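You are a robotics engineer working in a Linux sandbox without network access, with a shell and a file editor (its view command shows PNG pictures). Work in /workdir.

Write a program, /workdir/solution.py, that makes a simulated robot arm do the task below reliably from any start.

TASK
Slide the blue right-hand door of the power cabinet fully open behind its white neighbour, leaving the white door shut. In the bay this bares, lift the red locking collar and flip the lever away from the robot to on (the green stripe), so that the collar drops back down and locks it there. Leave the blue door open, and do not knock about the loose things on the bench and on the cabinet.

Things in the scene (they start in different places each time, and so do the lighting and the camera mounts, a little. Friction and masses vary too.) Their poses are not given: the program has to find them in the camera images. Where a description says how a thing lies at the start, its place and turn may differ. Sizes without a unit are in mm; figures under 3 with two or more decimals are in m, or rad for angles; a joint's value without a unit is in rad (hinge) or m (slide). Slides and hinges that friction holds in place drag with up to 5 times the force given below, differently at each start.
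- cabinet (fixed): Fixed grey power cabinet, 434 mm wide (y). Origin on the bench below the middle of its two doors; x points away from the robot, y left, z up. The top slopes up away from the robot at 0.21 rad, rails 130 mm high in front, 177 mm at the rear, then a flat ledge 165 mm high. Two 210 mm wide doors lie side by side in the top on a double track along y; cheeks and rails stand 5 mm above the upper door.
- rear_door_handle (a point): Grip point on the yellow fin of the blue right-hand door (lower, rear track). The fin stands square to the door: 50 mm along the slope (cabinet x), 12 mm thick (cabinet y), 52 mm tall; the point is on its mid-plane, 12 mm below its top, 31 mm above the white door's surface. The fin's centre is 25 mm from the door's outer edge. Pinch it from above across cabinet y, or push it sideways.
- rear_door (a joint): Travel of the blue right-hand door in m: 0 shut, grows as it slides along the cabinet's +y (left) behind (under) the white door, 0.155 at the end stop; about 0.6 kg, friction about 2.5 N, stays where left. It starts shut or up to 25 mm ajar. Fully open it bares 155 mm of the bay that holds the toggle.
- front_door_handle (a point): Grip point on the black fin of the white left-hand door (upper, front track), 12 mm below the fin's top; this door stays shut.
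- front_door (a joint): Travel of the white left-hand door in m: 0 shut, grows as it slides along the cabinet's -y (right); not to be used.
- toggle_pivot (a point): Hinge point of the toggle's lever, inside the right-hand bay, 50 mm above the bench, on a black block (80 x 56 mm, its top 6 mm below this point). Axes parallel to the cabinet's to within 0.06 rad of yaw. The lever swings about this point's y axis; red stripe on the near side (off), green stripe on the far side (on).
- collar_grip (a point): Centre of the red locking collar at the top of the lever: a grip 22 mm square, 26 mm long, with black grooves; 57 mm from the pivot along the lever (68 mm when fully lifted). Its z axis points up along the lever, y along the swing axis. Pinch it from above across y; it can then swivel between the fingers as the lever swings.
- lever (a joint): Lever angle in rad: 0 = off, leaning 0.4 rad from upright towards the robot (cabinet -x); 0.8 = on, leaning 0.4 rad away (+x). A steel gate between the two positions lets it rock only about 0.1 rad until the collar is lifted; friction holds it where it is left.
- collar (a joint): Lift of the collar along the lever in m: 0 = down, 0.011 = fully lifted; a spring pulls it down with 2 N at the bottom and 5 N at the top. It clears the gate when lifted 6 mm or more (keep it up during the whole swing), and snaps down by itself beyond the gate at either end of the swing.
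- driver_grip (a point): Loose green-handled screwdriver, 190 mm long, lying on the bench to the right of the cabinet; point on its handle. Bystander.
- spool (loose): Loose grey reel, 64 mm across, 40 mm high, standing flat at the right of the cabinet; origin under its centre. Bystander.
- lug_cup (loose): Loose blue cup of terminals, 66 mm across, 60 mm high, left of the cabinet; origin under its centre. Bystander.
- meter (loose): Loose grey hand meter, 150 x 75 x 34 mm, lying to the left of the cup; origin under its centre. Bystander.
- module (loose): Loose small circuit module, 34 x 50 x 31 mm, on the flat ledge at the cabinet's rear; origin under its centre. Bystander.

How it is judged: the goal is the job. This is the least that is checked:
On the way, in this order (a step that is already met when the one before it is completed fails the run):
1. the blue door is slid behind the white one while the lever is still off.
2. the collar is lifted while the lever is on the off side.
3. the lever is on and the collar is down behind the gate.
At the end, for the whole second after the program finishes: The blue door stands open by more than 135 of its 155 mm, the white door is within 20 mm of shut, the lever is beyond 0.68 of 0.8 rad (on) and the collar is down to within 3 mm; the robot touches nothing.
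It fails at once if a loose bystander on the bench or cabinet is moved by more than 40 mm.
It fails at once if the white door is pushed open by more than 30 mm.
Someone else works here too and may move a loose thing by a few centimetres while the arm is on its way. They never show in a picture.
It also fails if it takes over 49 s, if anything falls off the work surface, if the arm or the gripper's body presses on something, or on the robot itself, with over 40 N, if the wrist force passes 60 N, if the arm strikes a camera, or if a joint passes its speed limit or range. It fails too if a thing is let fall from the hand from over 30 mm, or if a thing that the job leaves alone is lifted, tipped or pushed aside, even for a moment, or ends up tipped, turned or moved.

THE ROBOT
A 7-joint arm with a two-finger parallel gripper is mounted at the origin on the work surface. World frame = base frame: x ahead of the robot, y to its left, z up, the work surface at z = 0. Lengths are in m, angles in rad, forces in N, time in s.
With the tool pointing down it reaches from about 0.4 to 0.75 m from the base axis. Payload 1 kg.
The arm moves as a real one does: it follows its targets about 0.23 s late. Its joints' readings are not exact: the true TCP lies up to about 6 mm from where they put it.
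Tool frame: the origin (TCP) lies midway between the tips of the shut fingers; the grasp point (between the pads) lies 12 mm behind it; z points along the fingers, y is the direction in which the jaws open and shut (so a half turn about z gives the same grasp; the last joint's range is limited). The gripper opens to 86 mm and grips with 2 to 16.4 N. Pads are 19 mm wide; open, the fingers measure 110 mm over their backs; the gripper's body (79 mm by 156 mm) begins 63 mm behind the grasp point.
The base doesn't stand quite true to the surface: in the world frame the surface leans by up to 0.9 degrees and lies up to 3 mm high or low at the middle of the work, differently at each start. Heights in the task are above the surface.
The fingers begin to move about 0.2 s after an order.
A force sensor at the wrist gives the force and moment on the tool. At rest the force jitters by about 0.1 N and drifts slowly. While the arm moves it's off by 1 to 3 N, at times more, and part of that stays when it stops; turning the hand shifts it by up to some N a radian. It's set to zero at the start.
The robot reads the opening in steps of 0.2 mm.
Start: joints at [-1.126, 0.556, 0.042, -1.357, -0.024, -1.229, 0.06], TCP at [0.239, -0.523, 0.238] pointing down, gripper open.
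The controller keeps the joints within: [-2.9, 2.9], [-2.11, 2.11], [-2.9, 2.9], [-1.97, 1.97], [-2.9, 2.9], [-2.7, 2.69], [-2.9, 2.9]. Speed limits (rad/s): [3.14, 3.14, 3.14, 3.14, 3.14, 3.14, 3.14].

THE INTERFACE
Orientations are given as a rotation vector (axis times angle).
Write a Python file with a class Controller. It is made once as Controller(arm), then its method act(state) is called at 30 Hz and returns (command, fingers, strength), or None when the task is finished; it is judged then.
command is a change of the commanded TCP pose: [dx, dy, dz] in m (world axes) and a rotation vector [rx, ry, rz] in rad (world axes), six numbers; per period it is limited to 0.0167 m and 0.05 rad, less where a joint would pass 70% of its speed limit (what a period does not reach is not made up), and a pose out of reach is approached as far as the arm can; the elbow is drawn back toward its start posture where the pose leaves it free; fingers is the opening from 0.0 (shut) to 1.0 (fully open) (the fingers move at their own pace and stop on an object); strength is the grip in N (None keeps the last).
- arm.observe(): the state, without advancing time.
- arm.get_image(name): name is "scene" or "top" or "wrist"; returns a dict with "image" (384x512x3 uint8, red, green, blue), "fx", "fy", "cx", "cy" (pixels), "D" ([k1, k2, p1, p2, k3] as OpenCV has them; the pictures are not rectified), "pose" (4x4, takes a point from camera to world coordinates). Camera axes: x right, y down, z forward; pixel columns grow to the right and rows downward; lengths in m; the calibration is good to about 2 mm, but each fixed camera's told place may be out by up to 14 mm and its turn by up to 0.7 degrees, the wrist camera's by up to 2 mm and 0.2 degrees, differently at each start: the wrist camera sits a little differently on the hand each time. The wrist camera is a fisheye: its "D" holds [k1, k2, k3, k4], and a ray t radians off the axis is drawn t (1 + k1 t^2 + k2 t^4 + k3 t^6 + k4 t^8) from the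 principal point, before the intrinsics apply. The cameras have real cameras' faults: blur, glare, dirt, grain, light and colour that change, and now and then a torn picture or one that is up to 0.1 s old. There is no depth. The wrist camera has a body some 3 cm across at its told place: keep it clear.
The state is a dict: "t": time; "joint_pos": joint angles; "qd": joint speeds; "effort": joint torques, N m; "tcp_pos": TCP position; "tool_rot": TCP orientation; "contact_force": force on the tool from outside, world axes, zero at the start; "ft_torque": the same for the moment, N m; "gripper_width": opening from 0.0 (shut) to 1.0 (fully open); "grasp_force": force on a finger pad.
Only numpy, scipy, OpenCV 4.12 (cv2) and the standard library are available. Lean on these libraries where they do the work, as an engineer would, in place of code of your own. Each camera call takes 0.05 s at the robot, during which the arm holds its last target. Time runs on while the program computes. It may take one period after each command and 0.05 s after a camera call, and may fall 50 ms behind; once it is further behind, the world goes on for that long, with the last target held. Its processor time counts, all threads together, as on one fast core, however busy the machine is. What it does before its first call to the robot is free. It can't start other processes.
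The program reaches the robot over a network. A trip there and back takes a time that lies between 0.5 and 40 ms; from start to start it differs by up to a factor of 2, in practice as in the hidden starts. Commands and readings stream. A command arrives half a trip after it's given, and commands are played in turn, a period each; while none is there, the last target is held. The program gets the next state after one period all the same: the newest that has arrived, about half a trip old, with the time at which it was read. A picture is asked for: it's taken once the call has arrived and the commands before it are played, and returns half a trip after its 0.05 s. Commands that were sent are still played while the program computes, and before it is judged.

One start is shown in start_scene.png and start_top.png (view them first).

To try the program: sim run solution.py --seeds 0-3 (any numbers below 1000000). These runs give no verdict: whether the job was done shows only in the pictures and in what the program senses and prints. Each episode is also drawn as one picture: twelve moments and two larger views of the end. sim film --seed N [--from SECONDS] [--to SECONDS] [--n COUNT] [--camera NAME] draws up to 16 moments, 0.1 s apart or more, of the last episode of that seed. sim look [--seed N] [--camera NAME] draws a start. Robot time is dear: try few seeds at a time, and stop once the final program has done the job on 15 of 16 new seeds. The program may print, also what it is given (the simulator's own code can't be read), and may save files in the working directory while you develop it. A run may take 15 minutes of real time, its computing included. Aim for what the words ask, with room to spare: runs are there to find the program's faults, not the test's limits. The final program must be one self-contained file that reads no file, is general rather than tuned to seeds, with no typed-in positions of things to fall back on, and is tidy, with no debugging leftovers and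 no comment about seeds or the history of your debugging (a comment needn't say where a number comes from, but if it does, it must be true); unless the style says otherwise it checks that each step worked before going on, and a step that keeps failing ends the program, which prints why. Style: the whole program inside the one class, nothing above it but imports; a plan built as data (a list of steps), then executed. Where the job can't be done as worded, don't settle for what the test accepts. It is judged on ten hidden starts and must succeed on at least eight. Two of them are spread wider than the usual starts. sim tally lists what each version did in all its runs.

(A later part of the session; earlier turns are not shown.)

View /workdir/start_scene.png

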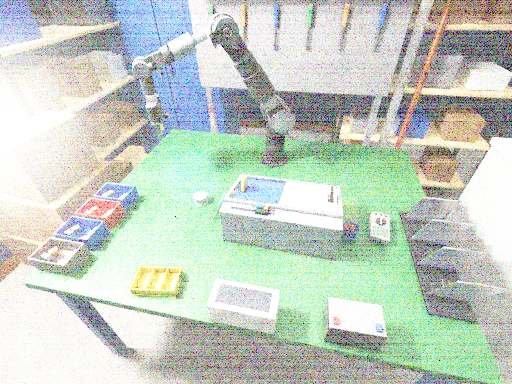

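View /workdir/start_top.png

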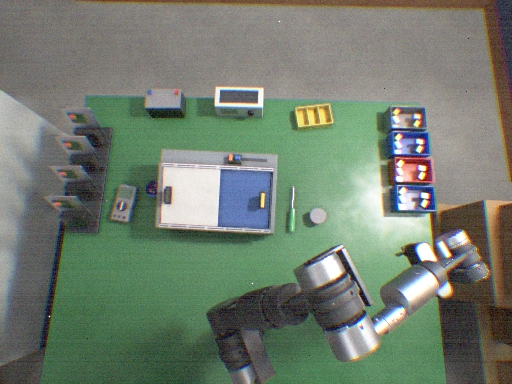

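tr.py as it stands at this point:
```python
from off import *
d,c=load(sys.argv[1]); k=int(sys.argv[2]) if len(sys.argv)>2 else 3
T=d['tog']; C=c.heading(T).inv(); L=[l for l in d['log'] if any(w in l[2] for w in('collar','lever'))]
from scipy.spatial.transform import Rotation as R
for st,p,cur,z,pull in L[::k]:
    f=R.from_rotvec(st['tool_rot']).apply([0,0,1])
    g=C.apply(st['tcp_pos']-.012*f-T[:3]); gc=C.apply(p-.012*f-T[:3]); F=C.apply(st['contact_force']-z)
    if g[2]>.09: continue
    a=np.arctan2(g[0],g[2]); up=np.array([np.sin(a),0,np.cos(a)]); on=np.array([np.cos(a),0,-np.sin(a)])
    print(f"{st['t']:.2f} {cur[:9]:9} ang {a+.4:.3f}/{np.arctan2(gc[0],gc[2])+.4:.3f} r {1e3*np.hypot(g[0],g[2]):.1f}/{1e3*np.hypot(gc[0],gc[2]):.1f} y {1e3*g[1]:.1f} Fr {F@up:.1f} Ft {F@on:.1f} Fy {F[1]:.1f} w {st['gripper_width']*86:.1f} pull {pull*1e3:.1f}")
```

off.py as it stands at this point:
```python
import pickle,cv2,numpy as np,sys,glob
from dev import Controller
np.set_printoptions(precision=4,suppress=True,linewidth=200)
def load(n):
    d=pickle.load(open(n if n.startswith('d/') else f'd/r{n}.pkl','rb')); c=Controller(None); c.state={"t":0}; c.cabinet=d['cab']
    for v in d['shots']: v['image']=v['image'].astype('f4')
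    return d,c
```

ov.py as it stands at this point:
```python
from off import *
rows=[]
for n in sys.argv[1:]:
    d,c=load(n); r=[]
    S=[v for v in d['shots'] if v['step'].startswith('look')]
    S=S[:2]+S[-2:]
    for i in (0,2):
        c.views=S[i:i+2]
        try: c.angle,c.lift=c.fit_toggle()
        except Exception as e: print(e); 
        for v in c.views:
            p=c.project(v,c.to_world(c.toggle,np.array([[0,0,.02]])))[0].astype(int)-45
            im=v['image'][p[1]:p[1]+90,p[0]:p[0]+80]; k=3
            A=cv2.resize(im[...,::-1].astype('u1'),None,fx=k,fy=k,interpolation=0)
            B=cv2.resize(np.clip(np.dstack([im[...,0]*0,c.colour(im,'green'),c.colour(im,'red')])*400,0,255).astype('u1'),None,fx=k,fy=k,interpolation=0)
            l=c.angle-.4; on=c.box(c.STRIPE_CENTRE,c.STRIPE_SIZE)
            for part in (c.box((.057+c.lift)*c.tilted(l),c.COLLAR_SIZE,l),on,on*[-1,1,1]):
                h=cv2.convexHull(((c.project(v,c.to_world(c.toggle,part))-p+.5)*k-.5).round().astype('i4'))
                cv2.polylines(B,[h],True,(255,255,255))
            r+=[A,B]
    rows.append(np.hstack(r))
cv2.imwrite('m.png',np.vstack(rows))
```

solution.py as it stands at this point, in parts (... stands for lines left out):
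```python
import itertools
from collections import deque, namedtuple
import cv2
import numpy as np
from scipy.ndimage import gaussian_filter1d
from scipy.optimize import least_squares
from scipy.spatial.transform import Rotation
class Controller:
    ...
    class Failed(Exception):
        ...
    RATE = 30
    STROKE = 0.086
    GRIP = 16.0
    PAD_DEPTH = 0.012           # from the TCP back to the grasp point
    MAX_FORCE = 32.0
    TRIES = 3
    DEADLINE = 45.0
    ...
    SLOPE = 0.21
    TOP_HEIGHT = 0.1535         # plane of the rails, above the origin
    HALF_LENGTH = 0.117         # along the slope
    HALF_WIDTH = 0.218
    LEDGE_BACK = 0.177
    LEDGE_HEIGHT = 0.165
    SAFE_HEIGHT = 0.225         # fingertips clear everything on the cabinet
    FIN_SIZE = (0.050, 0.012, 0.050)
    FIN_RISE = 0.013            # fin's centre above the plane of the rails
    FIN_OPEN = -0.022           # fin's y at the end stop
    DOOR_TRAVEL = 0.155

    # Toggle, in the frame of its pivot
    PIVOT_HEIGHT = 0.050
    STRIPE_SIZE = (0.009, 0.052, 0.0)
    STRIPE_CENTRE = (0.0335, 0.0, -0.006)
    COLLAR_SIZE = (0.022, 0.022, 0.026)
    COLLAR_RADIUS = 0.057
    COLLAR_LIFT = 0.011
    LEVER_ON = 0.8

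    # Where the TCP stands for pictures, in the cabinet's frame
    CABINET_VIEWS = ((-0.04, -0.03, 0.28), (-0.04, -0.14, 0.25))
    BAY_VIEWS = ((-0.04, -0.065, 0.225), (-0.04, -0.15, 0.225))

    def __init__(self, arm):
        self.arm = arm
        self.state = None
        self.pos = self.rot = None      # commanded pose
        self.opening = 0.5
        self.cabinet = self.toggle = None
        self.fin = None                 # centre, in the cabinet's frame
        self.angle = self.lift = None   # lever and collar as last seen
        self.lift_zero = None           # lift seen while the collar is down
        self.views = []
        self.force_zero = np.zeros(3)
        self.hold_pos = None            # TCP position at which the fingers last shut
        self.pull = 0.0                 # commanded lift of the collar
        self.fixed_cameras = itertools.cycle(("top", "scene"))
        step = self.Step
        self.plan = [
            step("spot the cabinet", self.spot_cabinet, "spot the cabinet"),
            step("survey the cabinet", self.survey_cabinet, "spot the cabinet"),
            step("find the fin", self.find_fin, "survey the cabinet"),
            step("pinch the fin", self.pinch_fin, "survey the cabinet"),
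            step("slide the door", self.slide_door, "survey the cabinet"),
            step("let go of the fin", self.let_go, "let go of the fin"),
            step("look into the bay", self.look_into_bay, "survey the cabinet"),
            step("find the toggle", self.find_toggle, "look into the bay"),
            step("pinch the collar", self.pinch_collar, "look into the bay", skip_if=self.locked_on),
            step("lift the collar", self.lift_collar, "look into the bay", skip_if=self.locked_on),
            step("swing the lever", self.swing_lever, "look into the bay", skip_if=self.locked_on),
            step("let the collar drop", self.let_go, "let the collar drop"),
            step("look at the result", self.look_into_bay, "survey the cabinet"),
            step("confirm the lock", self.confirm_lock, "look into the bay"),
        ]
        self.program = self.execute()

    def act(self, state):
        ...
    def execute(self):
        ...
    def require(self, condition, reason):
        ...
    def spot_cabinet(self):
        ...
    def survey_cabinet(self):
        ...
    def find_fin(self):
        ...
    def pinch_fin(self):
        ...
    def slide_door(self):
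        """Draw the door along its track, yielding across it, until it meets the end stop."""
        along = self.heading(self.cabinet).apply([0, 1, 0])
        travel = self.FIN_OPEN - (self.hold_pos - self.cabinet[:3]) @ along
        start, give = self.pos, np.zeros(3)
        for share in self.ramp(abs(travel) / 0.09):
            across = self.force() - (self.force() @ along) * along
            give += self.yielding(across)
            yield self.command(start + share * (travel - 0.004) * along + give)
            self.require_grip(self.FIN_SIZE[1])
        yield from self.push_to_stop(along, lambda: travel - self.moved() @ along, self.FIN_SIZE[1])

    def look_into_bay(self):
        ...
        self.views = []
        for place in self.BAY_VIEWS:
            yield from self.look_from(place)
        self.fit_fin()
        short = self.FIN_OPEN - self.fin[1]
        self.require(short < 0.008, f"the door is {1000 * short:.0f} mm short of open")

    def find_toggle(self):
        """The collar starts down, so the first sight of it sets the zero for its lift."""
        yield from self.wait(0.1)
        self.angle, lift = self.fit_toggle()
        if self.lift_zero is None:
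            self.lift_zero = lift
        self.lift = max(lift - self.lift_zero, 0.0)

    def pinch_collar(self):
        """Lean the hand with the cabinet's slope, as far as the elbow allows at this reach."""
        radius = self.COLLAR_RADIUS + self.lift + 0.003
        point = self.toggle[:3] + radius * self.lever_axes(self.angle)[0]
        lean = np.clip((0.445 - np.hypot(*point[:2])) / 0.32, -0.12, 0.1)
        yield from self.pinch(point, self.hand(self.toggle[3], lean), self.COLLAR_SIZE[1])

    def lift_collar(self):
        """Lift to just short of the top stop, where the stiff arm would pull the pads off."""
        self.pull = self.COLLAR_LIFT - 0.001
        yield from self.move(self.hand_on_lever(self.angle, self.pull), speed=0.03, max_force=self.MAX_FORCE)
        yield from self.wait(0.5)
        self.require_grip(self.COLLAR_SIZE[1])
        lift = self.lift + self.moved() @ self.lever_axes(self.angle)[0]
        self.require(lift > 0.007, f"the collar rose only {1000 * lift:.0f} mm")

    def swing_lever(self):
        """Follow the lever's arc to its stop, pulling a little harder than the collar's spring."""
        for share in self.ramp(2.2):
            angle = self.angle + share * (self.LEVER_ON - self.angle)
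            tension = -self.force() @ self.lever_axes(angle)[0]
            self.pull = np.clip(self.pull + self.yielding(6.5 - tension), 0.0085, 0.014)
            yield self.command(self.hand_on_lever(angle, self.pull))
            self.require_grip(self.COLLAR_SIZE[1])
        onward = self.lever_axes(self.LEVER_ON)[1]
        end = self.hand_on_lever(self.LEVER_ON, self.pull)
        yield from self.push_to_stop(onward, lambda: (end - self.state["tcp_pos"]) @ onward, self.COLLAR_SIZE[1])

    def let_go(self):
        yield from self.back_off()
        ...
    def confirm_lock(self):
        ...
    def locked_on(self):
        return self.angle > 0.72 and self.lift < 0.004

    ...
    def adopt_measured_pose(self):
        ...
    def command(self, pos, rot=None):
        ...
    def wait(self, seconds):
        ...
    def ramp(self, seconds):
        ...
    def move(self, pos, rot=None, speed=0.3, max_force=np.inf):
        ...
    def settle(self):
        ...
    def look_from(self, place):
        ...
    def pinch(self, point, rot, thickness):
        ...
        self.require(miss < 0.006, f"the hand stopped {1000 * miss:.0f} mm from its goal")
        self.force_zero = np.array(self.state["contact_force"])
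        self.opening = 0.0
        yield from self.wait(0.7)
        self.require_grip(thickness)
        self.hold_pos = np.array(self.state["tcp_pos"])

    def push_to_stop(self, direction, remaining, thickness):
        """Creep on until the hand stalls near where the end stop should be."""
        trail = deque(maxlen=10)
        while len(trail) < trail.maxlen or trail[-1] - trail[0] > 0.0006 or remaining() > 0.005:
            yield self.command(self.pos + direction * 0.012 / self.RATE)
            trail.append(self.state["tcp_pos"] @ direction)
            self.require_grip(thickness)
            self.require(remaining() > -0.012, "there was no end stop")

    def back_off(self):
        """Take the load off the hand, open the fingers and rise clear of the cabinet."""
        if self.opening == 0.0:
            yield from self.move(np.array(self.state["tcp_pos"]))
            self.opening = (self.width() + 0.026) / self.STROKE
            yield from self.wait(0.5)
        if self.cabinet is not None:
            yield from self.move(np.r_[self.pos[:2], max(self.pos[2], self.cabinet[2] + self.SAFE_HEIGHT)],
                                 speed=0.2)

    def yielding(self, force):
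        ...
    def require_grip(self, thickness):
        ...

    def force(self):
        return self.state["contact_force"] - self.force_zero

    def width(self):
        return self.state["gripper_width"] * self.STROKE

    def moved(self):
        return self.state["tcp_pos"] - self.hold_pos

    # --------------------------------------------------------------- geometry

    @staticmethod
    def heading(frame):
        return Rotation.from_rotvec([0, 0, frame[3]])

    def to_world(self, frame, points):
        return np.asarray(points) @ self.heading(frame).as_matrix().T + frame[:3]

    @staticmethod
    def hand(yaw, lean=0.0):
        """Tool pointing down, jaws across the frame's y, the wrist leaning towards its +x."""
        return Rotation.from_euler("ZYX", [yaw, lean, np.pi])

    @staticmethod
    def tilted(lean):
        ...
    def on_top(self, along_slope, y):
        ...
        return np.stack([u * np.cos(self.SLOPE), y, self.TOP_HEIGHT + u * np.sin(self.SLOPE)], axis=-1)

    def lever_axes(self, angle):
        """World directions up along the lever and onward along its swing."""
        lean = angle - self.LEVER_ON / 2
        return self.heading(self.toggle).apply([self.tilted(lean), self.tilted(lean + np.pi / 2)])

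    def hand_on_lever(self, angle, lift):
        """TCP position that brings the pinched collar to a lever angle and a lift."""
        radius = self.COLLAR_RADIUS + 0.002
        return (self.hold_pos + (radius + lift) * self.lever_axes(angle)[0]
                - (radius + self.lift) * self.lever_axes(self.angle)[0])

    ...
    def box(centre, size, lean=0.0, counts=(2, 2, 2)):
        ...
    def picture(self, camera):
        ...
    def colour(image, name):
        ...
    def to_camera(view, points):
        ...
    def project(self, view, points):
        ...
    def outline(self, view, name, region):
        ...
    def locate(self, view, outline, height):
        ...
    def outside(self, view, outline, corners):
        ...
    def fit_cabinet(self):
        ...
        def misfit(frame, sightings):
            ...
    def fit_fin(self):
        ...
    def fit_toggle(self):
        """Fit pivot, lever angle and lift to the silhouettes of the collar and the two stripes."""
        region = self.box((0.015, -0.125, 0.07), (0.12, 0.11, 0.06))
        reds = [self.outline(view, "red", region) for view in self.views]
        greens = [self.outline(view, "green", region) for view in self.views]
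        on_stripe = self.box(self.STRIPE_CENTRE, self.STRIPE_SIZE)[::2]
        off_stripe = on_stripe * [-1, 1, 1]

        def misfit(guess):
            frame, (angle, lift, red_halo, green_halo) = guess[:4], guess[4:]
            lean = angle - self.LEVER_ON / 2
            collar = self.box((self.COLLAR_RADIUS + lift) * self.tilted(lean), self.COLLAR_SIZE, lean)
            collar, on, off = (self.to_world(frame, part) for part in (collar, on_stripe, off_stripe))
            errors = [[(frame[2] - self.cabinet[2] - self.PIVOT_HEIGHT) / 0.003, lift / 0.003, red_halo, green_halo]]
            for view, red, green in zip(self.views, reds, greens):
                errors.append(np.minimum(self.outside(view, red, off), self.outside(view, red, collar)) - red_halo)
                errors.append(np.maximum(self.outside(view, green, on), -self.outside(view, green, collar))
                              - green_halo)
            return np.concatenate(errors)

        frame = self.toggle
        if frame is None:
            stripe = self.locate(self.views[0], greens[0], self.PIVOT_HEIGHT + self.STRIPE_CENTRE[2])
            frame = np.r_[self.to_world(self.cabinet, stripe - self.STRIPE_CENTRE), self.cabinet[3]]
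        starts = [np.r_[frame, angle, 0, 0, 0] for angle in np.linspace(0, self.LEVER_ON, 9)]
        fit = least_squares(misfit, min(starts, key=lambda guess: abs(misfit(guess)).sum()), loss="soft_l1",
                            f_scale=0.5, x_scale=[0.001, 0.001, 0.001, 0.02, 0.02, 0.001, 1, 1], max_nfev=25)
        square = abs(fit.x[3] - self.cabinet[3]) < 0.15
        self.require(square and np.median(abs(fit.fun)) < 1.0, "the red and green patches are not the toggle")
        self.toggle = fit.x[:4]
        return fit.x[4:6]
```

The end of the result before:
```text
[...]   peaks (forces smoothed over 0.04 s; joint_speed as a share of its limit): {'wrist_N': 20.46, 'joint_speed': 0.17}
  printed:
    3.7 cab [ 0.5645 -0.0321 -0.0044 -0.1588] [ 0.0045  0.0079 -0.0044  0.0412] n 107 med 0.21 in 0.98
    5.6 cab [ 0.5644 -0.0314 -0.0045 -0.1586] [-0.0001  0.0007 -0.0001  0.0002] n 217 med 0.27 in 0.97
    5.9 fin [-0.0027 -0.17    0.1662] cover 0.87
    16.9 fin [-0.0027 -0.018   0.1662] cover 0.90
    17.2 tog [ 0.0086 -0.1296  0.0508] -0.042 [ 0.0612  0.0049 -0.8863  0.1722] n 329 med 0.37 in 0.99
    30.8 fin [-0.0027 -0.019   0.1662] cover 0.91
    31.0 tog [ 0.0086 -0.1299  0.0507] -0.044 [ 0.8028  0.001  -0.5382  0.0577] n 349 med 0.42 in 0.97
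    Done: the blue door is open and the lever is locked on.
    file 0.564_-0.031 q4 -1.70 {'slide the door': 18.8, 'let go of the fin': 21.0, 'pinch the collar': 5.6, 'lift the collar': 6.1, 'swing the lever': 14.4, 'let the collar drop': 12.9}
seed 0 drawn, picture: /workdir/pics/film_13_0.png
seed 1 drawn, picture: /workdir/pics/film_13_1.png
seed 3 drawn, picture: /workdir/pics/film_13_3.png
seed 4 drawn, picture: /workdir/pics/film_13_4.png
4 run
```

```bash
cd /workdir; python3 tr.py 0.524_0.012 3 >o.txt; head -36 o.txt; for n in 0.553_-0.086 0.564_-0.031; do echo; python3 tr.py $n 5 | tail -n +9; done; python3 ov.py 0.510_0.015 0.524_0.012 0.553_-0.086 0.564_-0.031 >/dev/null
```

View /workdir/m.png

```text
17.90 pinch the ang 0.168/0.104 r 90.2/73.5 y 1.2 Fr 0.2 Ft 0.9 Fy 0.5 w 48.0 pull 0.0
18.00 pinch the ang 0.145/0.098 r 82.8/72.0 y 1.2 Fr 0.3 Ft -0.0 Fy -0.1 w 48.0 pull 0.0
18.10 pinch the ang 0.125/0.094 r 77.5/71.0 y 1.2 Fr 0.0 Ft 0.7 Fy -0.2 w 48.0 pull 0.0
18.20 pinch the ang 0.114/0.083 r 74.4/68.7 y 1.1 Fr 0.4 Ft 0.6 Fy -0.2 w 48.0 pull 0.0
18.30 pinch the ang 0.110/0.068 r 72.4/65.8 y 1.0 Fr 0.2 Ft 0.5 Fy 0.1 w 48.0 pull 0.0
18.40 pinch the ang 0.099/0.053 r 70.1/63.0 y 1.0 Fr 0.2 Ft 0.7 Fy -0.5 w 48.0 pull 0.0
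18.50 pinch the ang 0.081/0.041 r 67.5/61.1 y 0.4 Fr 0.9 Ft -0.1 Fy -0.0 w 48.0 pull 0.0
18.60 pinch the ang 0.064/0.039 r 64.8/60.6 y 0.2 Fr 0.3 Ft -0.1 Fy -0.1 w 48.0 pull 0.0
18.70 pinch the ang 0.049/0.039 r 62.8/60.6 y -0.0 Fr 0.4 Ft 0.3 Fy -0.6 w 48.0 pull 0.0
18.80 pinch the ang 0.042/0.039 r 61.7/60.6 y -0.1 Fr 0.2 Ft 0.2 Fy -0.2 w 48.0 pull 0.0
18.90 pinch the ang 0.041/0.039 r 61.2/60.6 y -0.1 Fr 0.4 Ft 0.3 Fy -0.4 w 48.0 pull 0.0
19.00 pinch the ang 0.040/0.039 r 60.9/60.6 y -0.1 Fr 0.2 Ft 0.2 Fy -0.3 w 48.0 pull 0.0
19.10 pinch the ang 0.040/0.039 r 60.8/60.6 y -0.0 Fr -0.2 Ft 0.1 Fy 0.1 w 48.0 pull 0.0
19.20 pinch the ang 0.040/0.039 r 60.7/60.6 y 0.0 Fr -0.1 Ft 0.0 Fy -0.0 w 48.0 pull 0.0
19.30 pinch the ang 0.039/0.039 r 60.7/60.6 y 0.1 Fr -0.2 Ft 0.1 Fy -0.0 w 42.9 pull 0.0
19.40 pinch the ang 0.039/0.039 r 60.6/60.6 y 0.1 Fr -0.2 Ft 0.2 Fy -0.1 w 26.7 pull 0.0
19.50 pinch the ang 0.040/0.039 r 60.7/60.6 y -1.4 Fr 0.4 Ft -0.4 Fy -2.8 w 22.2 pull 0.0
19.60 pinch the ang 0.040/0.039 r 60.7/60.6 y -1.5 Fr 0.3 Ft -0.1 Fy -2.1 w 22.2 pull 0.0
19.70 pinch the ang 0.040/0.039 r 60.7/60.6 y -1.5 Fr 0.0 Ft -0.3 Fy -2.3 w 22.2 pull 0.0
19.80 lift the  ang 0.040/0.039 r 60.7/61.7 y -1.4 Fr -0.3 Ft -0.2 Fy -2.8 w 22.2 pull 10.0
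19.90 lift the  ang 0.040/0.039 r 60.7/64.2 y -1.4 Fr -0.4 Ft -0.6 Fy -3.0 w 22.2 pull 10.0
20.00 lift the  ang 0.040/0.039 r 60.8/67.2 y -1.4 Fr -1.6 Ft -0.1 Fy -3.8 w 22.2 pull 10.0
20.10 lift the  ang 0.039/0.039 r 60.9/69.7 y -1.4 Fr -2.9 Ft 0.7 Fy -4.6 w 22.2 pull 10.0
20.20 lift the  ang 0.039/0.039 r 62.1/70.7 y -1.4 Fr -2.7 Ft 1.5 Fy -4.1 w 22.2 pull 10.0
20.30 lift the  ang 0.039/0.039 r 64.3/70.7 y -1.4 Fr -3.8 Ft 0.8 Fy -4.7 w 22.2 pull 10.0
20.40 lift the  ang 0.038/0.040 r 65.8/70.7 y -1.4 Fr -4.1 Ft 0.5 Fy -4.7 w 22.2 pull 10.0
20.50 lift the  ang 0.038/0.040 r 66.4/70.7 y -1.4 Fr -4.3 Ft 0.8 Fy -4.6 w 22.2 pull 10.0
20.60 lift the  ang 0.038/0.040 r 66.7/70.7 y -1.4 Fr -4.3 Ft 0.7 Fy -4.7 w 22.2 pull 10.0
20.70 lift the  ang 0.038/0.040 r 66.9/70.7 y -1.4 Fr -4.2 Ft 1.0 Fy -4.8 w 22.2 pull 10.0
20.80 lift the  ang 0.038/0.039 r 66.9/70.0 y -1.4 Fr -4.2 Ft 0.9 Fy -4.9 w 22.2 pull 10.0
20.90 lift the  ang 0.038/0.039 r 66.9/68.5 y -1.4 Fr -4.2 Ft 0.9 Fy -4.9 w 22.2 pull 10.0
21.00 lift the  ang 0.038/0.038 r 66.9/67.2 y -1.4 Fr -4.2 Ft 0.9 Fy -4.8 w 22.2 pull 10.0
21.10 lift the  ang 0.038/0.038 r 66.9/66.9 y -1.4 Fr -4.2 Ft 0.9 Fy -4.8 w 22.2 pull 10.0
21.20 lift the  ang 0.038/0.038 r 66.9/66.9 y -1.4 Fr -3.9 Ft 0.7 Fy -4.7 w 22.2 pull 10.0
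21.30 lift the  ang 0.038/0.038 r 66.8/66.9 y -1.4 Fr -3.8 Ft 0.5 Fy -4.6 w 22.2 pull 10.0
21.40 lift the  ang 0.021/0.039 r 66.8/66.9 y 2.0 Fr 0.3 Ft -1.1 Fy 0.1 w 32.0 pull 10.0

19.21 pinch the ang 0.030/0.027 r 58.3/58.3 y 0.3 Fr -0.0 Ft -0.1 Fy -0.1 w 37.9 pull 0.0
19.38 pinch the ang 0.030/0.027 r 58.4/58.3 y -0.2 Fr 0.0 Ft -0.1 Fy -0.8 w 22.2 pull 0.0
19.54 pinch the ang 0.030/0.027 r 58.3/58.3 y -0.1 Fr -0.3 Ft -0.2 Fy -1.3 w 22.2 pull 0.0
19.71 lift the  ang 0.030/0.028 r 58.4/60.1 y -0.2 Fr -0.2 Ft 0.2 Fy -0.7 w 22.2 pull 10.0
19.88 lift the  ang 0.029/0.030 r 58.4/64.8 y -0.1 Fr -0.3 Ft 0.1 Fy -0.9 w 22.2 pull 10.0
20.04 lift the  ang 0.029/0.031 r 58.6/68.2 y -0.1 Fr -2.9 Ft 1.2 Fy -2.8 w 22.2 pull 10.0
20.21 lift the  ang 0.026/0.032 r 64.1/68.3 y -0.1 Fr -4.0 Ft 0.3 Fy -3.2 w 22.2 pull 10.0
20.38 lift the  ang 0.025/0.032 r 66.8/68.3 y -0.0 Fr -4.6 Ft -0.4 Fy -4.1 w 22.2 pull 10.0
20.54 lift the  ang 0.025/0.032 r 67.8/68.3 y -0.0 Fr -5.0 Ft -0.4 Fy -4.6 w 22.2 pull 10.0
20.71 swing the ang 0.025/0.035 r 68.2/68.4 y 0.0 Fr -5.1 Ft -0.9 Fy -4.9 w 22.2 pull 10.1
20.88 swing the ang 0.025/0.049 r 68.3/68.5 y 0.0 Fr -5.1 Ft -0.7 Fy -4.8 w 22.2 pull 10.2
21.04 swing the ang 0.024/0.073 r 68.4/68.6 y 0.0 Fr -5.3 Ft -0.5 Fy -4.9 w 22.2 pull 10.3
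21.21 swing the ang 0.024/0.105 r 68.6/68.6 y 0.0 Fr -5.3 Ft 0.3 Fy -5.5 w 22.2 pull 10.3
21.38 swing the ang 0.027/0.145 r 69.3/68.7 y -0.0 Fr -5.2 Ft -1.3 Fy -5.2 w 22.2 pull 10.4
21.54 swing the ang 0.032/0.191 r 69.5/68.5 y -0.1 Fr -10.5 Ft -3.1 Fy -5.5 w 22.2 pull 10.3
21.71 swing the ang 0.038/0.242 r 69.6/68.0 y -0.1 Fr -14.0 Ft -4.0 Fy -5.4 w 22.2 pull 9.8
21.88 swing the ang 0.065/0.296 r 69.7/67.5 y -0.3 Fr -10.4 Ft -4.1 Fy -3.6 w 22.2 pull 9.4
22.04 swing the ang 0.178/0.352 r 69.4/67.5 y -0.4 Fr -5.8 Ft -4.9 Fy -1.6 w 22.2 pull 9.3
22.21 swing the ang 0.272/0.409 r 68.0/67.5 y -0.4 Fr -4.8 Ft -5.0 Fy -2.2 w 22.2 pull 9.4
22.38 swing the ang 0.352/0.467 r 67.6/67.6 y -0.4 Fr -4.4 Ft -5.0 Fy -1.7 w 22.2 pull 9.5
22.54 swing the ang 0.406/0.524 r 67.4/67.7 y -0.4 Fr -3.8 Ft -4.6 Fy -2.4 w 22.2 pull 9.6
22.71 swing the ang 0.462/0.579 r 67.4/67.8 y -0.4 Fr -3.9 Ft -4.7 Fy -2.4 w 22.2 pull 9.7
22.88 swing the ang 0.516/0.630 r 67.4/67.9 y -0.5 Fr -4.8 Ft -4.8 Fy -2.1 w 22.2 pull 9.8
23.04 swing the ang 0.568/0.677 r 67.4/68.0 y -0.5 Fr -4.3 Ft -4.2 Fy -2.0 w 22.2 pull 10.0
23.21 swing the ang 0.616/0.718 r 67.4/68.1 y -0.5 Fr -4.0 Ft -4.7 Fy -1.9 w 22.2 pull 10.1
23.38 swing the ang 0.659/0.751 r 67.4/68.2 y -0.6 Fr -4.0 Ft -4.1 Fy -2.3 w 22.2 pull 10.2
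23.54 swing the ang 0.696/0.777 r 67.5/68.3 y -0.6 Fr -4.4 Ft -4.4 Fy -1.9 w 22.2 pull 10.3
23.71 swing the ang 0.727/0.793 r 67.5/68.5 y -0.6 Fr -4.5 Ft -4.6 Fy -1.9 w 22.2 pull 10.4
23.88 swing the ang 0.748/0.799 r 67.5/68.6 y -0.6 Fr -4.3 Ft -4.5 Fy -1.3 w 22.2 pull 10.6
24.04 swing the ang 0.759/0.828 r 67.6/68.6 y -0.6 Fr -4.3 Ft -4.5 Fy -1.4 w 22.2 pull 10.6
24.21 swing the ang 0.779/0.857 r 67.6/68.7 y -0.6 Fr -4.4 Ft -4.4 Fy -1.7 w 22.2 pull 10.6
24.38 swing the ang 0.807/0.886 r 67.7/68.8 y -0.6 Fr -4.4 Ft -4.4 Fy -1.8 w 22.2 pull 10.6
24.54 swing the ang 0.836/0.915 r 67.8/69.0 y -0.6 Fr -4.5 Ft -4.5 Fy -1.6 w 22.2 pull 10.6
24.71 swing the ang 0.845/0.944 r 67.0/69.3 y -0.7 Fr -3.9 Ft -6.6 Fy -1.8 w 22.2 pull 10.6
24.88 let the c ang 0.850/0.965 r 66.0/69.5 y -0.8 Fr -3.9 Ft -9.0 Fy -0.7 w 22.2 pull 10.6
25.04 let the c ang 0.854/0.903 r 65.0/67.5 y -0.8 Fr -3.7 Ft -10.6 Fy 0.0 w 22.2 pull 10.6
25.21 let the c ang 0.854/0.850 r 65.0/66.0 y -0.8 Fr -3.9 Ft -10.7 Fy -0.2 w 22.2 pull 10.6
25.38 let the c ang 0.854/0.850 r 62.8/66.0 y -0.7 Fr -3.1 Ft -8.5 Fy -1.8 w 22.2 pull 10.6
25.54 let the c ang 0.970/0.846 r 70.2/65.8 y 2.1 Fr 2.5 Ft 1.9 Fy -0.1 w 32.0 pull 10.6
25.71 let the c ang 0.907/0.847 r 67.9/65.9 y 0.5 Fr -0.6 Ft -0.9 Fy -1.1 w 47.6 pull 10.6
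25.88 let the c ang 0.897/0.785 r 67.7/75.8 y 2.5 Fr 0.2 Ft -0.3 Fy -0.2 w 48.2 pull 10.6
26.04 let the c ang 0.821/0.687 r 70.2/100.9 y 1.8 Fr -1.0 Ft 0.6 Fy -0.4 w 48.2 pull 10.6
26.21 let the c ang 0.715/0.616 r 86.2/133.4 y 1.3 Fr -0.9 Ft 1.9 Fy -0.3 w 48.2 pull 10.6

20.34 pinch the ang 0.061/0.061 r 60.2/60.1 y 0.6 Fr 0.1 Ft -0.2 Fy -0.0 w 32.6 pull 0.0
20.51 pinch the ang 0.060/0.061 r 60.2/60.1 y -0.3 Fr -1.4 Ft -0.1 Fy -2.7 w 22.2 pull 0.0
20.68 pinch the ang 0.060/0.061 r 60.2/60.1 y -0.5 Fr -0.0 Ft -0.1 Fy -0.8 w 22.2 pull 0.0
20.84 lift the  ang 0.060/0.061 r 60.2/62.7 y -0.4 Fr -0.5 Ft -0.1 Fy -2.2 w 22.2 pull 10.0
21.01 lift the  ang 0.060/0.061 r 60.2/67.6 y -0.4 Fr -1.1 Ft -0.0 Fy -2.6 w 22.2 pull 10.0
21.18 lift the  ang 0.059/0.061 r 61.8/70.2 y -0.4 Fr -3.0 Ft 1.1 Fy -2.4 w 22.2 pull 10.0
21.34 lift the  ang 0.055/0.061 r 67.0/70.2 y -0.3 Fr -4.3 Ft 0.9 Fy -2.8 w 22.2 pull 10.0
21.51 lift the  ang 0.054/0.061 r 69.1/70.2 y -0.3 Fr -4.6 Ft 0.5 Fy -3.0 w 22.2 pull 10.0
21.68 lift the  ang 0.054/0.061 r 69.8/70.2 y -0.3 Fr -4.8 Ft 0.7 Fy -3.3 w 22.2 pull 10.0
21.84 swing the ang 0.054/0.066 r 70.0/70.3 y -0.3 Fr -4.9 Ft 0.6 Fy -3.4 w 22.2 pull 10.1
22.01 swing the ang 0.054/0.082 r 70.2/70.4 y -0.3 Fr -4.9 Ft 0.9 Fy -3.5 w 22.2 pull 10.2
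22.18 swing the ang 0.053/0.106 r 70.3/70.5 y -0.3 Fr -5.1 Ft 1.5 Fy -3.7 w 22.2 pull 10.3
22.34 swing the ang 0.054/0.138 r 70.7/70.6 y -0.3 Fr -5.4 Ft 1.1 Fy -3.7 w 22.2 pull 10.4
22.51 swing the ang 0.061/0.177 r 71.3/70.6 y -0.3 Fr -7.2 Ft -1.5 Fy -4.0 w 22.2 pull 10.4
22.68 swing the ang 0.076/0.222 r 71.4/70.3 y -0.4 Fr -11.1 Ft -4.1 Fy -4.6 w 22.2 pull 10.1
22.84 swing the ang 0.148/0.270 r 71.7/70.2 y -0.5 Fr -5.4 Ft -4.9 Fy -3.0 w 22.2 pull 10.0
23.01 swing the ang 0.213/0.321 r 71.1/70.2 y -0.4 Fr -5.1 Ft -4.8 Fy -4.0 w 22.2 pull 10.1
23.18 swing the ang 0.257/0.375 r 70.9/70.3 y -0.4 Fr -5.0 Ft -4.8 Fy -4.4 w 22.2 pull 10.1
23.34 swing the ang 0.306/0.430 r 70.7/70.3 y -0.4 Fr -5.0 Ft -4.6 Fy -4.2 w 22.2 pull 10.2
23.51 swing the ang 0.357/0.485 r 70.5/70.4 y -0.4 Fr -4.8 Ft -4.8 Fy -4.6 w 22.2 pull 10.3
23.68 swing the ang 0.409/0.539 r 70.4/70.4 y -0.4 Fr -4.6 Ft -5.0 Fy -4.6 w 22.2 pull 10.3
23.84 swing the ang 0.461/0.590 r 70.3/70.5 y -0.4 Fr -4.3 Ft -4.4 Fy -4.2 w 22.2 pull 10.4
24.01 swing the ang 0.512/0.638 r 70.1/70.5 y -0.4 Fr -4.5 Ft -5.0 Fy -3.9 w 22.2 pull 10.5
24.18 swing the ang 0.561/0.681 r 70.0/70.6 y -0.5 Fr -4.5 Ft -4.4 Fy -3.7 w 22.2 pull 10.6
24.34 swing the ang 0.606/0.719 r 69.9/70.7 y -0.5 Fr -4.7 Ft -4.4 Fy -4.5 w 22.2 pull 10.7
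24.51 swing the ang 0.647/0.749 r 69.9/70.7 y -0.5 Fr -4.9 Ft -4.7 Fy -3.9 w 22.2 pull 10.8
24.68 swing the ang 0.681/0.772 r 69.9/70.8 y -0.5 Fr -4.7 Ft -4.4 Fy -3.6 w 22.2 pull 10.9
24.84 swing the ang 0.709/0.786 r 69.9/70.9 y -0.5 Fr -4.3 Ft -4.5 Fy -4.2 w 22.2 pull 11.0
25.01 swing the ang 0.727/0.795 r 69.9/71.0 y -0.5 Fr -4.5 Ft -4.6 Fy -4.5 w 22.2 pull 11.1
25.18 swing the ang 0.738/0.823 r 69.8/71.0 y -0.5 Fr -4.6 Ft -4.6 Fy -4.1 w 22.2 pull 11.1
25.34 swing the ang 0.760/0.851 r 69.9/71.1 y -0.5 Fr -5.0 Ft -4.3 Fy -4.1 w 22.2 pull 11.1
25.51 swing the ang 0.787/0.879 r 69.9/71.2 y -0.5 Fr -4.7 Ft -4.7 Fy -4.6 w 22.2 pull 11.1
25.68 swing the ang 0.815/0.907 r 69.9/71.4 y -0.5 Fr -4.8 Ft -4.2 Fy -4.2 w 22.2 pull 11.1
25.84 swing the ang 0.843/0.935 r 69.9/71.7 y -0.5 Fr -5.0 Ft -4.3 Fy -4.5 w 22.2 pull 11.1
26.01 swing the ang 0.852/0.963 r 69.1/72.0 y -0.5 Fr -3.9 Ft -7.4 Fy -3.7 w 22.2 pull 11.1
26.18 let the c ang 0.857/0.983 r 67.9/72.2 y -0.5 Fr -3.8 Ft -9.6 Fy -3.5 w 22.2 pull 11.1
26.34 let the c ang 0.861/0.915 r 66.7/69.7 y -0.5 Fr -4.5 Ft -11.7 Fy -3.2 w 22.2 pull 11.1
26.51 let the c ang 0.861/0.858 r 66.7/67.9 y -0.5 Fr -3.6 Ft -11.9 Fy -3.1 w 22.2 pull 11.1
26.68 let the c ang 0.858/0.857 r 64.5/67.9 y -0.5 Fr -3.5 Ft -7.2 Fy -3.5 w 22.2 pull 11.1
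26.84 let the c ang 0.955/0.853 r 72.3/67.7 y 3.1 Fr 2.1 Ft 2.3 Fy 0.3 w 32.0 pull 11.1
27.01 let the c ang 0.899/0.854 r 69.9/67.7 y 0.7 Fr -0.4 Ft -0.5 Fy -0.5 w 47.6 pull 11.1
27.18 let the c ang 0.877/0.794 r 69.0/77.4 y 1.8 Fr -0.8 Ft -0.3 Fy 0.7 w 48.2 pull 11.1
27.34 let the c ang 0.815/0.697 r 71.7/101.9 y 1.2 Fr -0.7 Ft 1.1 Fy 0.6 w 48.2 pull 11.1
27.51 let the c ang 0.715/0.625 r 87.3/133.7 y -0.0 Fr -0.3 Ft 0.5 Fy -0.4 w 48.2 pull 11.1
```

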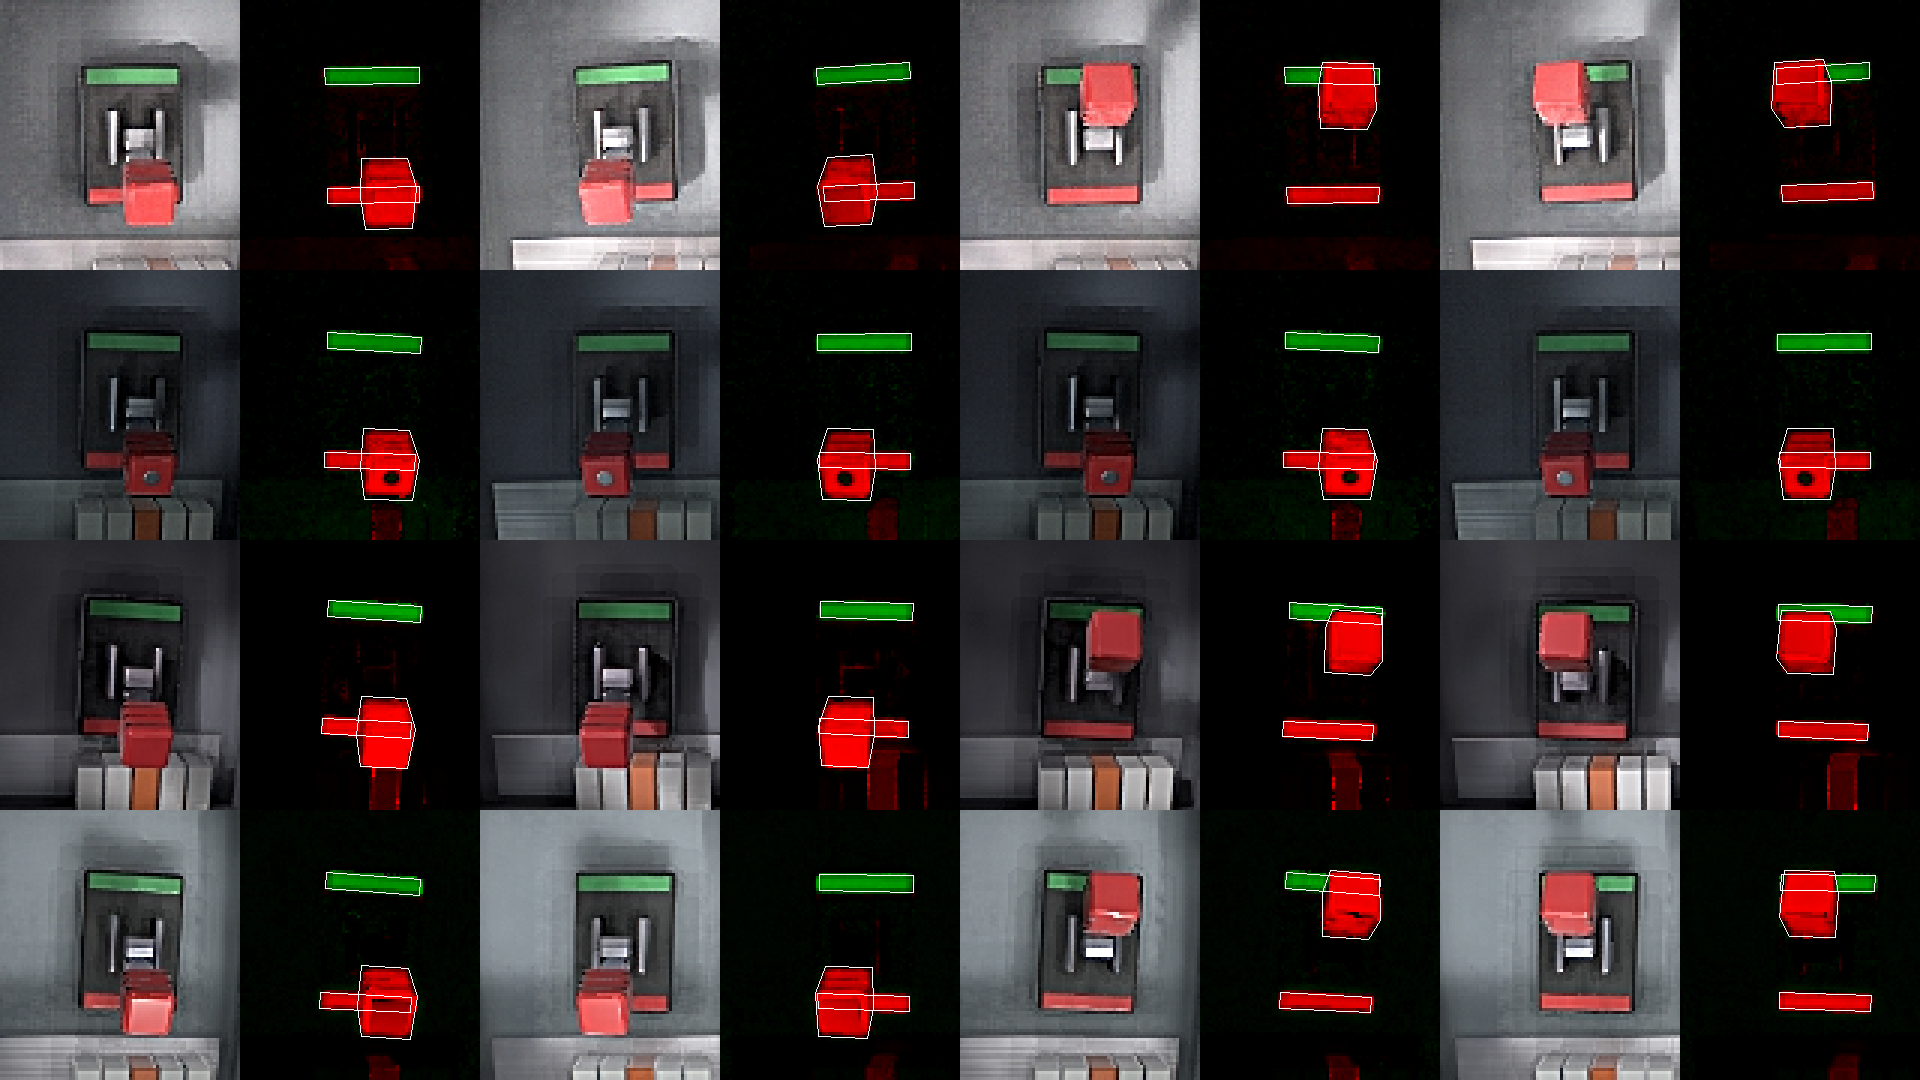

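```bash
cd /workdir; cat > t11.py <<'E'
import numpy as np,pickle,glob,sys
np.set_printoptions(precision=3,suppress=True,linewidth=200)
src=open('solution.py').read()
def trial(name,reps):
    s=src
    for a,b in reps:
        assert a in s,a
        s=s.replace(a,b)
    ns={}; exec(s,ns); out=[]
    for f in sorted(glob.glob('d/r*.pkl')):
        d=pickle.load(open(f,'rb'))
        if d['tog'] is None: continue
        c=ns['Controller'](None); c.cabinet=d['cab']
        S=[dict(v,image=v['image'].astype('f4')) for v in d['shots'] if v['step'].startswith('look')]
        r=[]
        for V in (S[:2],S[-2:]):
            c.views=V; a,l=c.fit_toggle(); r+=[a,l*1e3,(c.toggle[2]-c.cabinet[2])*1e3]
        out.append(r)
    print(name); print(np.array(out).T)
if __name__=='__main__':
  trial('base',[])
  trial('fixed',[('lift / 0.003','lift / 0.0001')])
  trial('sephalo',[('self.outside(view, red, off), self.outside(view, red, collar)) - red_halo','self.outside(view, red, off) - green_halo, self.outside(view, red, collar) - red_halo)')])
  trial('small',[('self.COLLAR_SIZE, lean)','(.021,.021,.022), lean)')])
  trial('small2',[('self.COLLAR_SIZE, lean)','(.021,.021,.021), lean)'),('(self.COLLAR_RADIUS + lift) * self.tilted','(self.COLLAR_RADIUS + .0015+lift) * self.tilted')])
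E
python3 t11.py
```

```text
base
[[-0.001  0.035  0.043  0.061  0.024]
 [ 0.325  2.533  1.953  4.93   2.631]
 [49.035 50.534 47.587 50.783 49.418]
 [ 0.793  0.027  0.779  0.803  0.793]
 [ 0.444  1.867  1.869  1.049  3.005]
 [49.88  49.844 49.497 50.672 49.267]]
fixed
[[-0.004  0.012  0.025  0.027  0.002]
 [ 0.001  0.008  0.006  0.013  0.006]
 [49.23  52.395 48.999 54.552 51.232]
 [ 0.795  0.011  0.786  0.809  0.809]
 [ 0.002  0.005  0.007  0.004  0.01 ]
 [50.205 51.183 50.42  51.314 50.967]]
sephalo
[[ 0.006  0.041  0.059  0.062  0.026]
 [ 1.008  2.896  4.091  4.691  2.859]
 [49.43  50.955 47.53  51.854 49.885]
 [ 0.789  0.025  0.772  0.797  0.784]
 [ 1.751  1.155  4.136  2.463  5.235]
 [49.781 51.52  49.268 51.105 49.621]]
small
[[ 0.004  0.042  0.044  0.062  0.021]
 [ 1.078  3.056  3.045  4.892  2.557]
 [49.687 50.9   47.847 51.944 50.267]
 [ 0.791  0.021  0.778  0.797  0.787]
 [ 2.12   0.997  3.356  2.872  5.072]
 [50.084 51.505 50.18  51.118 49.806]]
small2
[[ 0.007  0.045  0.044  0.062  0.025]
 [ 0.084  1.767  1.719  3.355  1.532]
 [49.579 50.862 47.869 52.151 50.277]
 [ 0.791  0.026  0.778  0.797  0.787]
 [ 0.926 -0.133  2.182  1.718  3.853]
 [50.059 51.401 50.242 51.079 49.881]]
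```

```bash
cd /workdir; python3 - <<'E'
s=open('solution.py').read()
def rep(a,b):
    global s
    assert s.count(a)==1,a
    s=s.replace(a,b)
a=s.index('    def find_toggle'); b=s.index('    def pinch_collar')
s=s[:a]+'''    def find_toggle(self):
        yield from self.wait(0.1)
        self.fit_toggle()

'''+s[b:]
rep("        self.lift_zero = None           # lift seen while the collar is down\n","")
rep("        return fit.x[4:6]","        self.angle, self.lift = fit.x[4], max(fit.x[5], 0.0)")
rep("/ 0.003, lift / 0.003, red_halo","/ 0.0002, lift / lift_slack, red_halo")
rep('''on_stripe * [-1, 1, 1]
''','''on_stripe * [-1, 1, 1]
        lift_slack = 0.0001 if self.toggle is None else 0.002   # the collar is down until it has been handled
''')
rep("self.lift < 0.004","self.lift < 0.005")
a=s.index('    def lift_collar'); b=s.index('        onward = ')
s=s[:a]+'''    def lift_collar(self):
        """Lift to just short of the top stop, where the stiff arm would pull the pads off."""
        self.pull = self.COLLAR_LIFT - 0.001
        yield from self.move(self.hand_on_lever(self.angle, self.pull), speed=0.03, max_force=self.MAX_FORCE)
        yield from self.wait(0.35)
        for _ in range(2 * self.RATE):
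            if self.felt_lift() > 0.0085:
                break
            yield self.hold_collar_up(self.angle)
        self.require_grip(self.COLLAR_SIZE[1])
        self.require(self.felt_lift() > 0.007, f"the collar rose only {1000 * self.felt_lift():.0f} mm")

    def swing_lever(self):
        """Follow the lever's arc with the collar up, then feel for the end stop."""
        for share in self.ramp(2.2):
            yield self.hold_collar_up(self.angle + share * (self.LEVER_ON - self.angle))
            self.require_grip(self.COLLAR_SIZE[1])
'''+s[b:]
rep('''    def back_off(self):''','''    def hold_collar_up(self, angle):
        """Command for a lever angle; the lift is trimmed to make up for sag and to just outpull the spring."""
        tension = -self.force() @ self.lever_axes(angle)[0]
        sag = max(0.0095 - self.felt_lift(), 0.0)
        self.pull = np.clip(self.pull + self.yielding(6.0 - tension) + 1.5 * sag / self.RATE, 0.007, 0.020)
        return self.command(self.hand_on_lever(angle, self.pull))

    def back_off(self):''')
a=s.index('    def hand_on_lever'); b=s.index('    @staticmethod\n    def box')
s=s[:a]+'''    def swing_centre(self):
        """Centre of the arc on which the TCP travels while it holds the collar."""
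        return self.hold_pos - (self.SWIVEL_RADIUS + self.lift) * self.lever_axes(self.angle)[0]

    def hand_on_lever(self, angle, lift):
        """TCP position that brings the pinched collar to a lever angle and a lift."""
        return self.swing_centre() + (self.SWIVEL_RADIUS + lift) * self.lever_axes(angle)[0]

    def felt_lift(self):
        """Lift of the pinched collar according to the arm's own position."""
        return np.linalg.norm(self.state["tcp_pos"] - self.swing_centre()) - self.SWIVEL_RADIUS

'''+s[b:]
rep("    COLLAR_LIFT = 0.011\n","    SWIVEL_RADIUS = 0.060       # the pads sit a little high, which keeps the hand above the cabinet\n    COLLAR_LIFT = 0.011\n")
rep('''        radius = self.COLLAR_RADIUS + self.lift + 0.003
        point = self.toggle[:3] + radius * self.lever_axes(self.angle)[0]''','''        point = self.toggle[:3] + (self.SWIVEL_RADIUS + self.lift) * self.lever_axes(self.angle)[0]''')
rep('''        yield from self.push_to_stop(along, lambda: travel - self.moved() @ along, self.FIN_SIZE[1])''','''        yield from self.push_to_stop(self.hold_pos + travel * along, along, self.FIN_SIZE[1])''')
rep('''        onward = self.lever_axes(self.LEVER_ON)[1]
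        end = self.hand_on_lever(self.LEVER_ON, self.pull)
        yield from self.push_to_stop(onward, lambda: (end - self.state["tcp_pos"]) @ onward, self.COLLAR_SIZE[1])''','''        yield from self.push_to_stop(self.hand_on_lever(self.LEVER_ON, self.pull),
                                     self.lever_axes(self.LEVER_ON)[1], self.COLLAR_SIZE[1])''')
a=s.index('    def push_to_stop'); b=s.index('    def hold_collar_up')
s=s[:a]+'''    def push_to_stop(self, end, direction, thickness):
        """Creep on until the hand stalls near the TCP position at which the end stop should be."""
        left = deque(maxlen=10)
        while len(left) < left.maxlen or left[0] - left[-1] > 0.0006 or left[-1] > 0.004:
            yield self.command(self.pos + direction * 0.012 / self.RATE)
            left.append((end - self.state["tcp_pos"]) @ direction)
            self.require_grip(thickness)
            self.require(left[-1] > -0.012, "there was no end stop")

'''+s[b:]
rep('''    def moved(self):
        return self.state["tcp_pos"] - self.hold_pos

''','')
open('solution.py','w').write(s)
E
sed -i 's/a,l=c.fit_toggle()/c.fit_toggle(); a,l=c.angle,c.lift/' t11.py; sed -i 's/c.angle,c.lift=c.fit_toggle()/c.fit_toggle()/' ov.py
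python3 -c "
from t11 import *
trial('new',[])"
cat > td.py <<'E'
from off import *
d,c=load(sys.argv[1]); T=d['cab']; C=c.heading(T).inv()
for st,p,cur,z,pull in [l for l in d['log'] if 'door' in l[2] or 'of the fin' in l[2]][::5]:
    print('%.2f'%st['t'],cur[:6],(C.apply(st['tcp_pos']-T[:3])*1e3).round(1),(C.apply(p-st['tcp_pos'])*1e3).round(1),C.apply(st['contact_force']-z).round(1),round(st['gripper_width']*86,1))
E
python3 td.py 0.564_-0.031
```

```text
new
[[-0.001  0.005  0.029  0.018 -0.001]
 [ 0.     0.02   0.001  0.033  0.014]
 [49.971 50.089 49.969 51.055 50.043]
 [ 0.794  0.024  0.781  0.801  0.797]
 [ 0.308  1.601  1.305  1.527  2.167]
 [49.998 50.001 49.991 50.016 49.99 ]]
8.56 slide  [  -5.8 -169.2  165.6] [ 0.6 -0.7  0.4] [0.1 0.7 1.2] 12.1
8.72 slide  [  -5.8 -169.2  165.6] [0.6 2.  0.5] [0.4 0.8 1.8] 12.1
8.89 slide  [  -5.8 -169.2  165.6] [0.6 8.  0.6] [ 0.8 -1.   0.7] 12.1
9.06 slide  [  -5.8 -169.2  165.6] [ 0.7 16.9  0.5] [ 1.3 -6.7 -2.2] 12.1
9.22 slide  [  -5.7 -169.   165.6] [ 0.8 27.7  0.2] [  1.3 -13.2  -5.4] 12.1
9.39 slide  [  -5.7 -160.5  165.5] [ 0.7 32.1  0.1] [ -0.9 -11.9  -0.5] 12.1
9.56 slide  [  -5.7 -150.5  165.4] [ 0.6 36.1  0.5] [ -2.  -13.2   5.6] 12.1
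9.72 slide  [  -5.6 -137.4  165.4] [ 0.4 37.5  0.9] [ -2.5 -12.2   5.1] 12.1
9.89 slide  [  -5.5 -123.2  165.3] [ 0.1 37.9  1.2] [ -3.1 -13.9   4.2] 12.1
10.06 slide  [  -5.4 -108.3  165.3] [-0.1 37.2  1.4] [ -2.4 -13.2   2.1] 12.1
10.22 slide  [ -5.4 -93.7 165.2] [-0.3 35.8  1.6] [ -1.1 -11.    2.7] 12.1
10.39 slide  [ -5.3 -79.9 165.2] [-0.5 33.4  1.7] [ -1.3 -11.9   0.4] 12.1
10.56 slide  [ -5.2 -67.4 165.1] [-0.6 30.2  1.8] [ -0.2 -12.8   0.5] 12.1
10.72 slide  [ -5.2 -56.7 165.1] [-0.7 26.2  1.9] [ -0.9 -13.   -0.1] 12.1
10.89 slide  [ -5.1 -48.3 165.1] [-0.8 21.1  1.9] [ -0.3 -12.1   0.3] 12.1
11.06 slide  [ -5.1 -42.8 165. ] [-0.8 17.2  1.9] [  0.6 -11.3   0. ] 12.1
11.22 slide  [ -5.1 -40.2 165. ] [-0.8 16.6  1.9] [  1.2 -12.2  -0.6] 12.1
11.39 slide  [ -5.1 -38.  165. ] [-0.8 16.4  1.9] [  1.5 -11.9  -1.6] 12.1
11.56 slide  [ -5. -36. 165.] [-0.8 16.4  1.9] [  2.2 -12.1  -2.1] 12.1
11.72 slide  [ -5.  -33.9 165. ] [-0.8 16.4  2. ] [  3.1 -11.8  -2.6] 12.1
11.89 slide  [ -5.  -31.9 165. ] [-0.9 16.3  2. ] [  3.  -12.4  -2.5] 12.1
12.06 slide  [ -5.  -29.9 165. ] [-0.9 16.3  2. ] [  3.7 -12.2  -3.4] 12.1
12.22 slide  [ -5.  -27.9 165. ] [-0.9 16.3  2. ] [  4.4 -12.2  -4.2] 12.1
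12.39 slide  [ -5.  -25.9 165. ] [-0.9 16.3  2. ] [  5.  -12.4  -4. ] 12.1
12.56 slide  [ -5.  -23.8 165. ] [-0.9 16.2  2. ] [  5.  -12.2  -5.8] 12.1
12.72 slide  [ -5.  -21.7 165. ] [-0.9 16.1  2. ] [  5.  -11.9  -6.6] 12.1
12.89 slide  [ -5.  -20.9 165. ] [-0.9 17.3  2. ] [  5.8 -13.5  -7.9] 12.1
13.06 let go [ -5. -21. 165.] [-0.9 18.5  1.9] [  6.2 -15.8  -9.7] 12.1
13.22 let go [ -4.9 -21.  165. ] [-0.4  8.2  0.8] [  6.7 -16.6 -10.8] 12.1
13.39 let go [ -4.9 -21.  165. ] [-0.  0. -0.] [  5.6 -13.2  -9.6] 12.1
13.56 let go [ -4.9 -20.9 165. ] [-0.  -0.1  0.1] [ 3.4 -6.3 -4.1] 12.1
13.72 let go [ -6.5 -17.1 164.9] [ 1.6 -3.9  0.1] [-1.  -0.1  0.2] 21.9
13.89 let go [ -5.7 -19.8 165. ] [ 0.7 -1.2  0. ] [ 0.4 -0.3  0.1] 37.5
14.06 let go [ -5.8 -20.5 165. ] [ 0.8 -0.5 19.8] [-0.1  0.3  0.1] 38.1
14.22 let go [ -7.1 -20.4 170.6] [ 2.2 -0.6 46.3] [-0.6 -0.4 -1.2] 38.1
```

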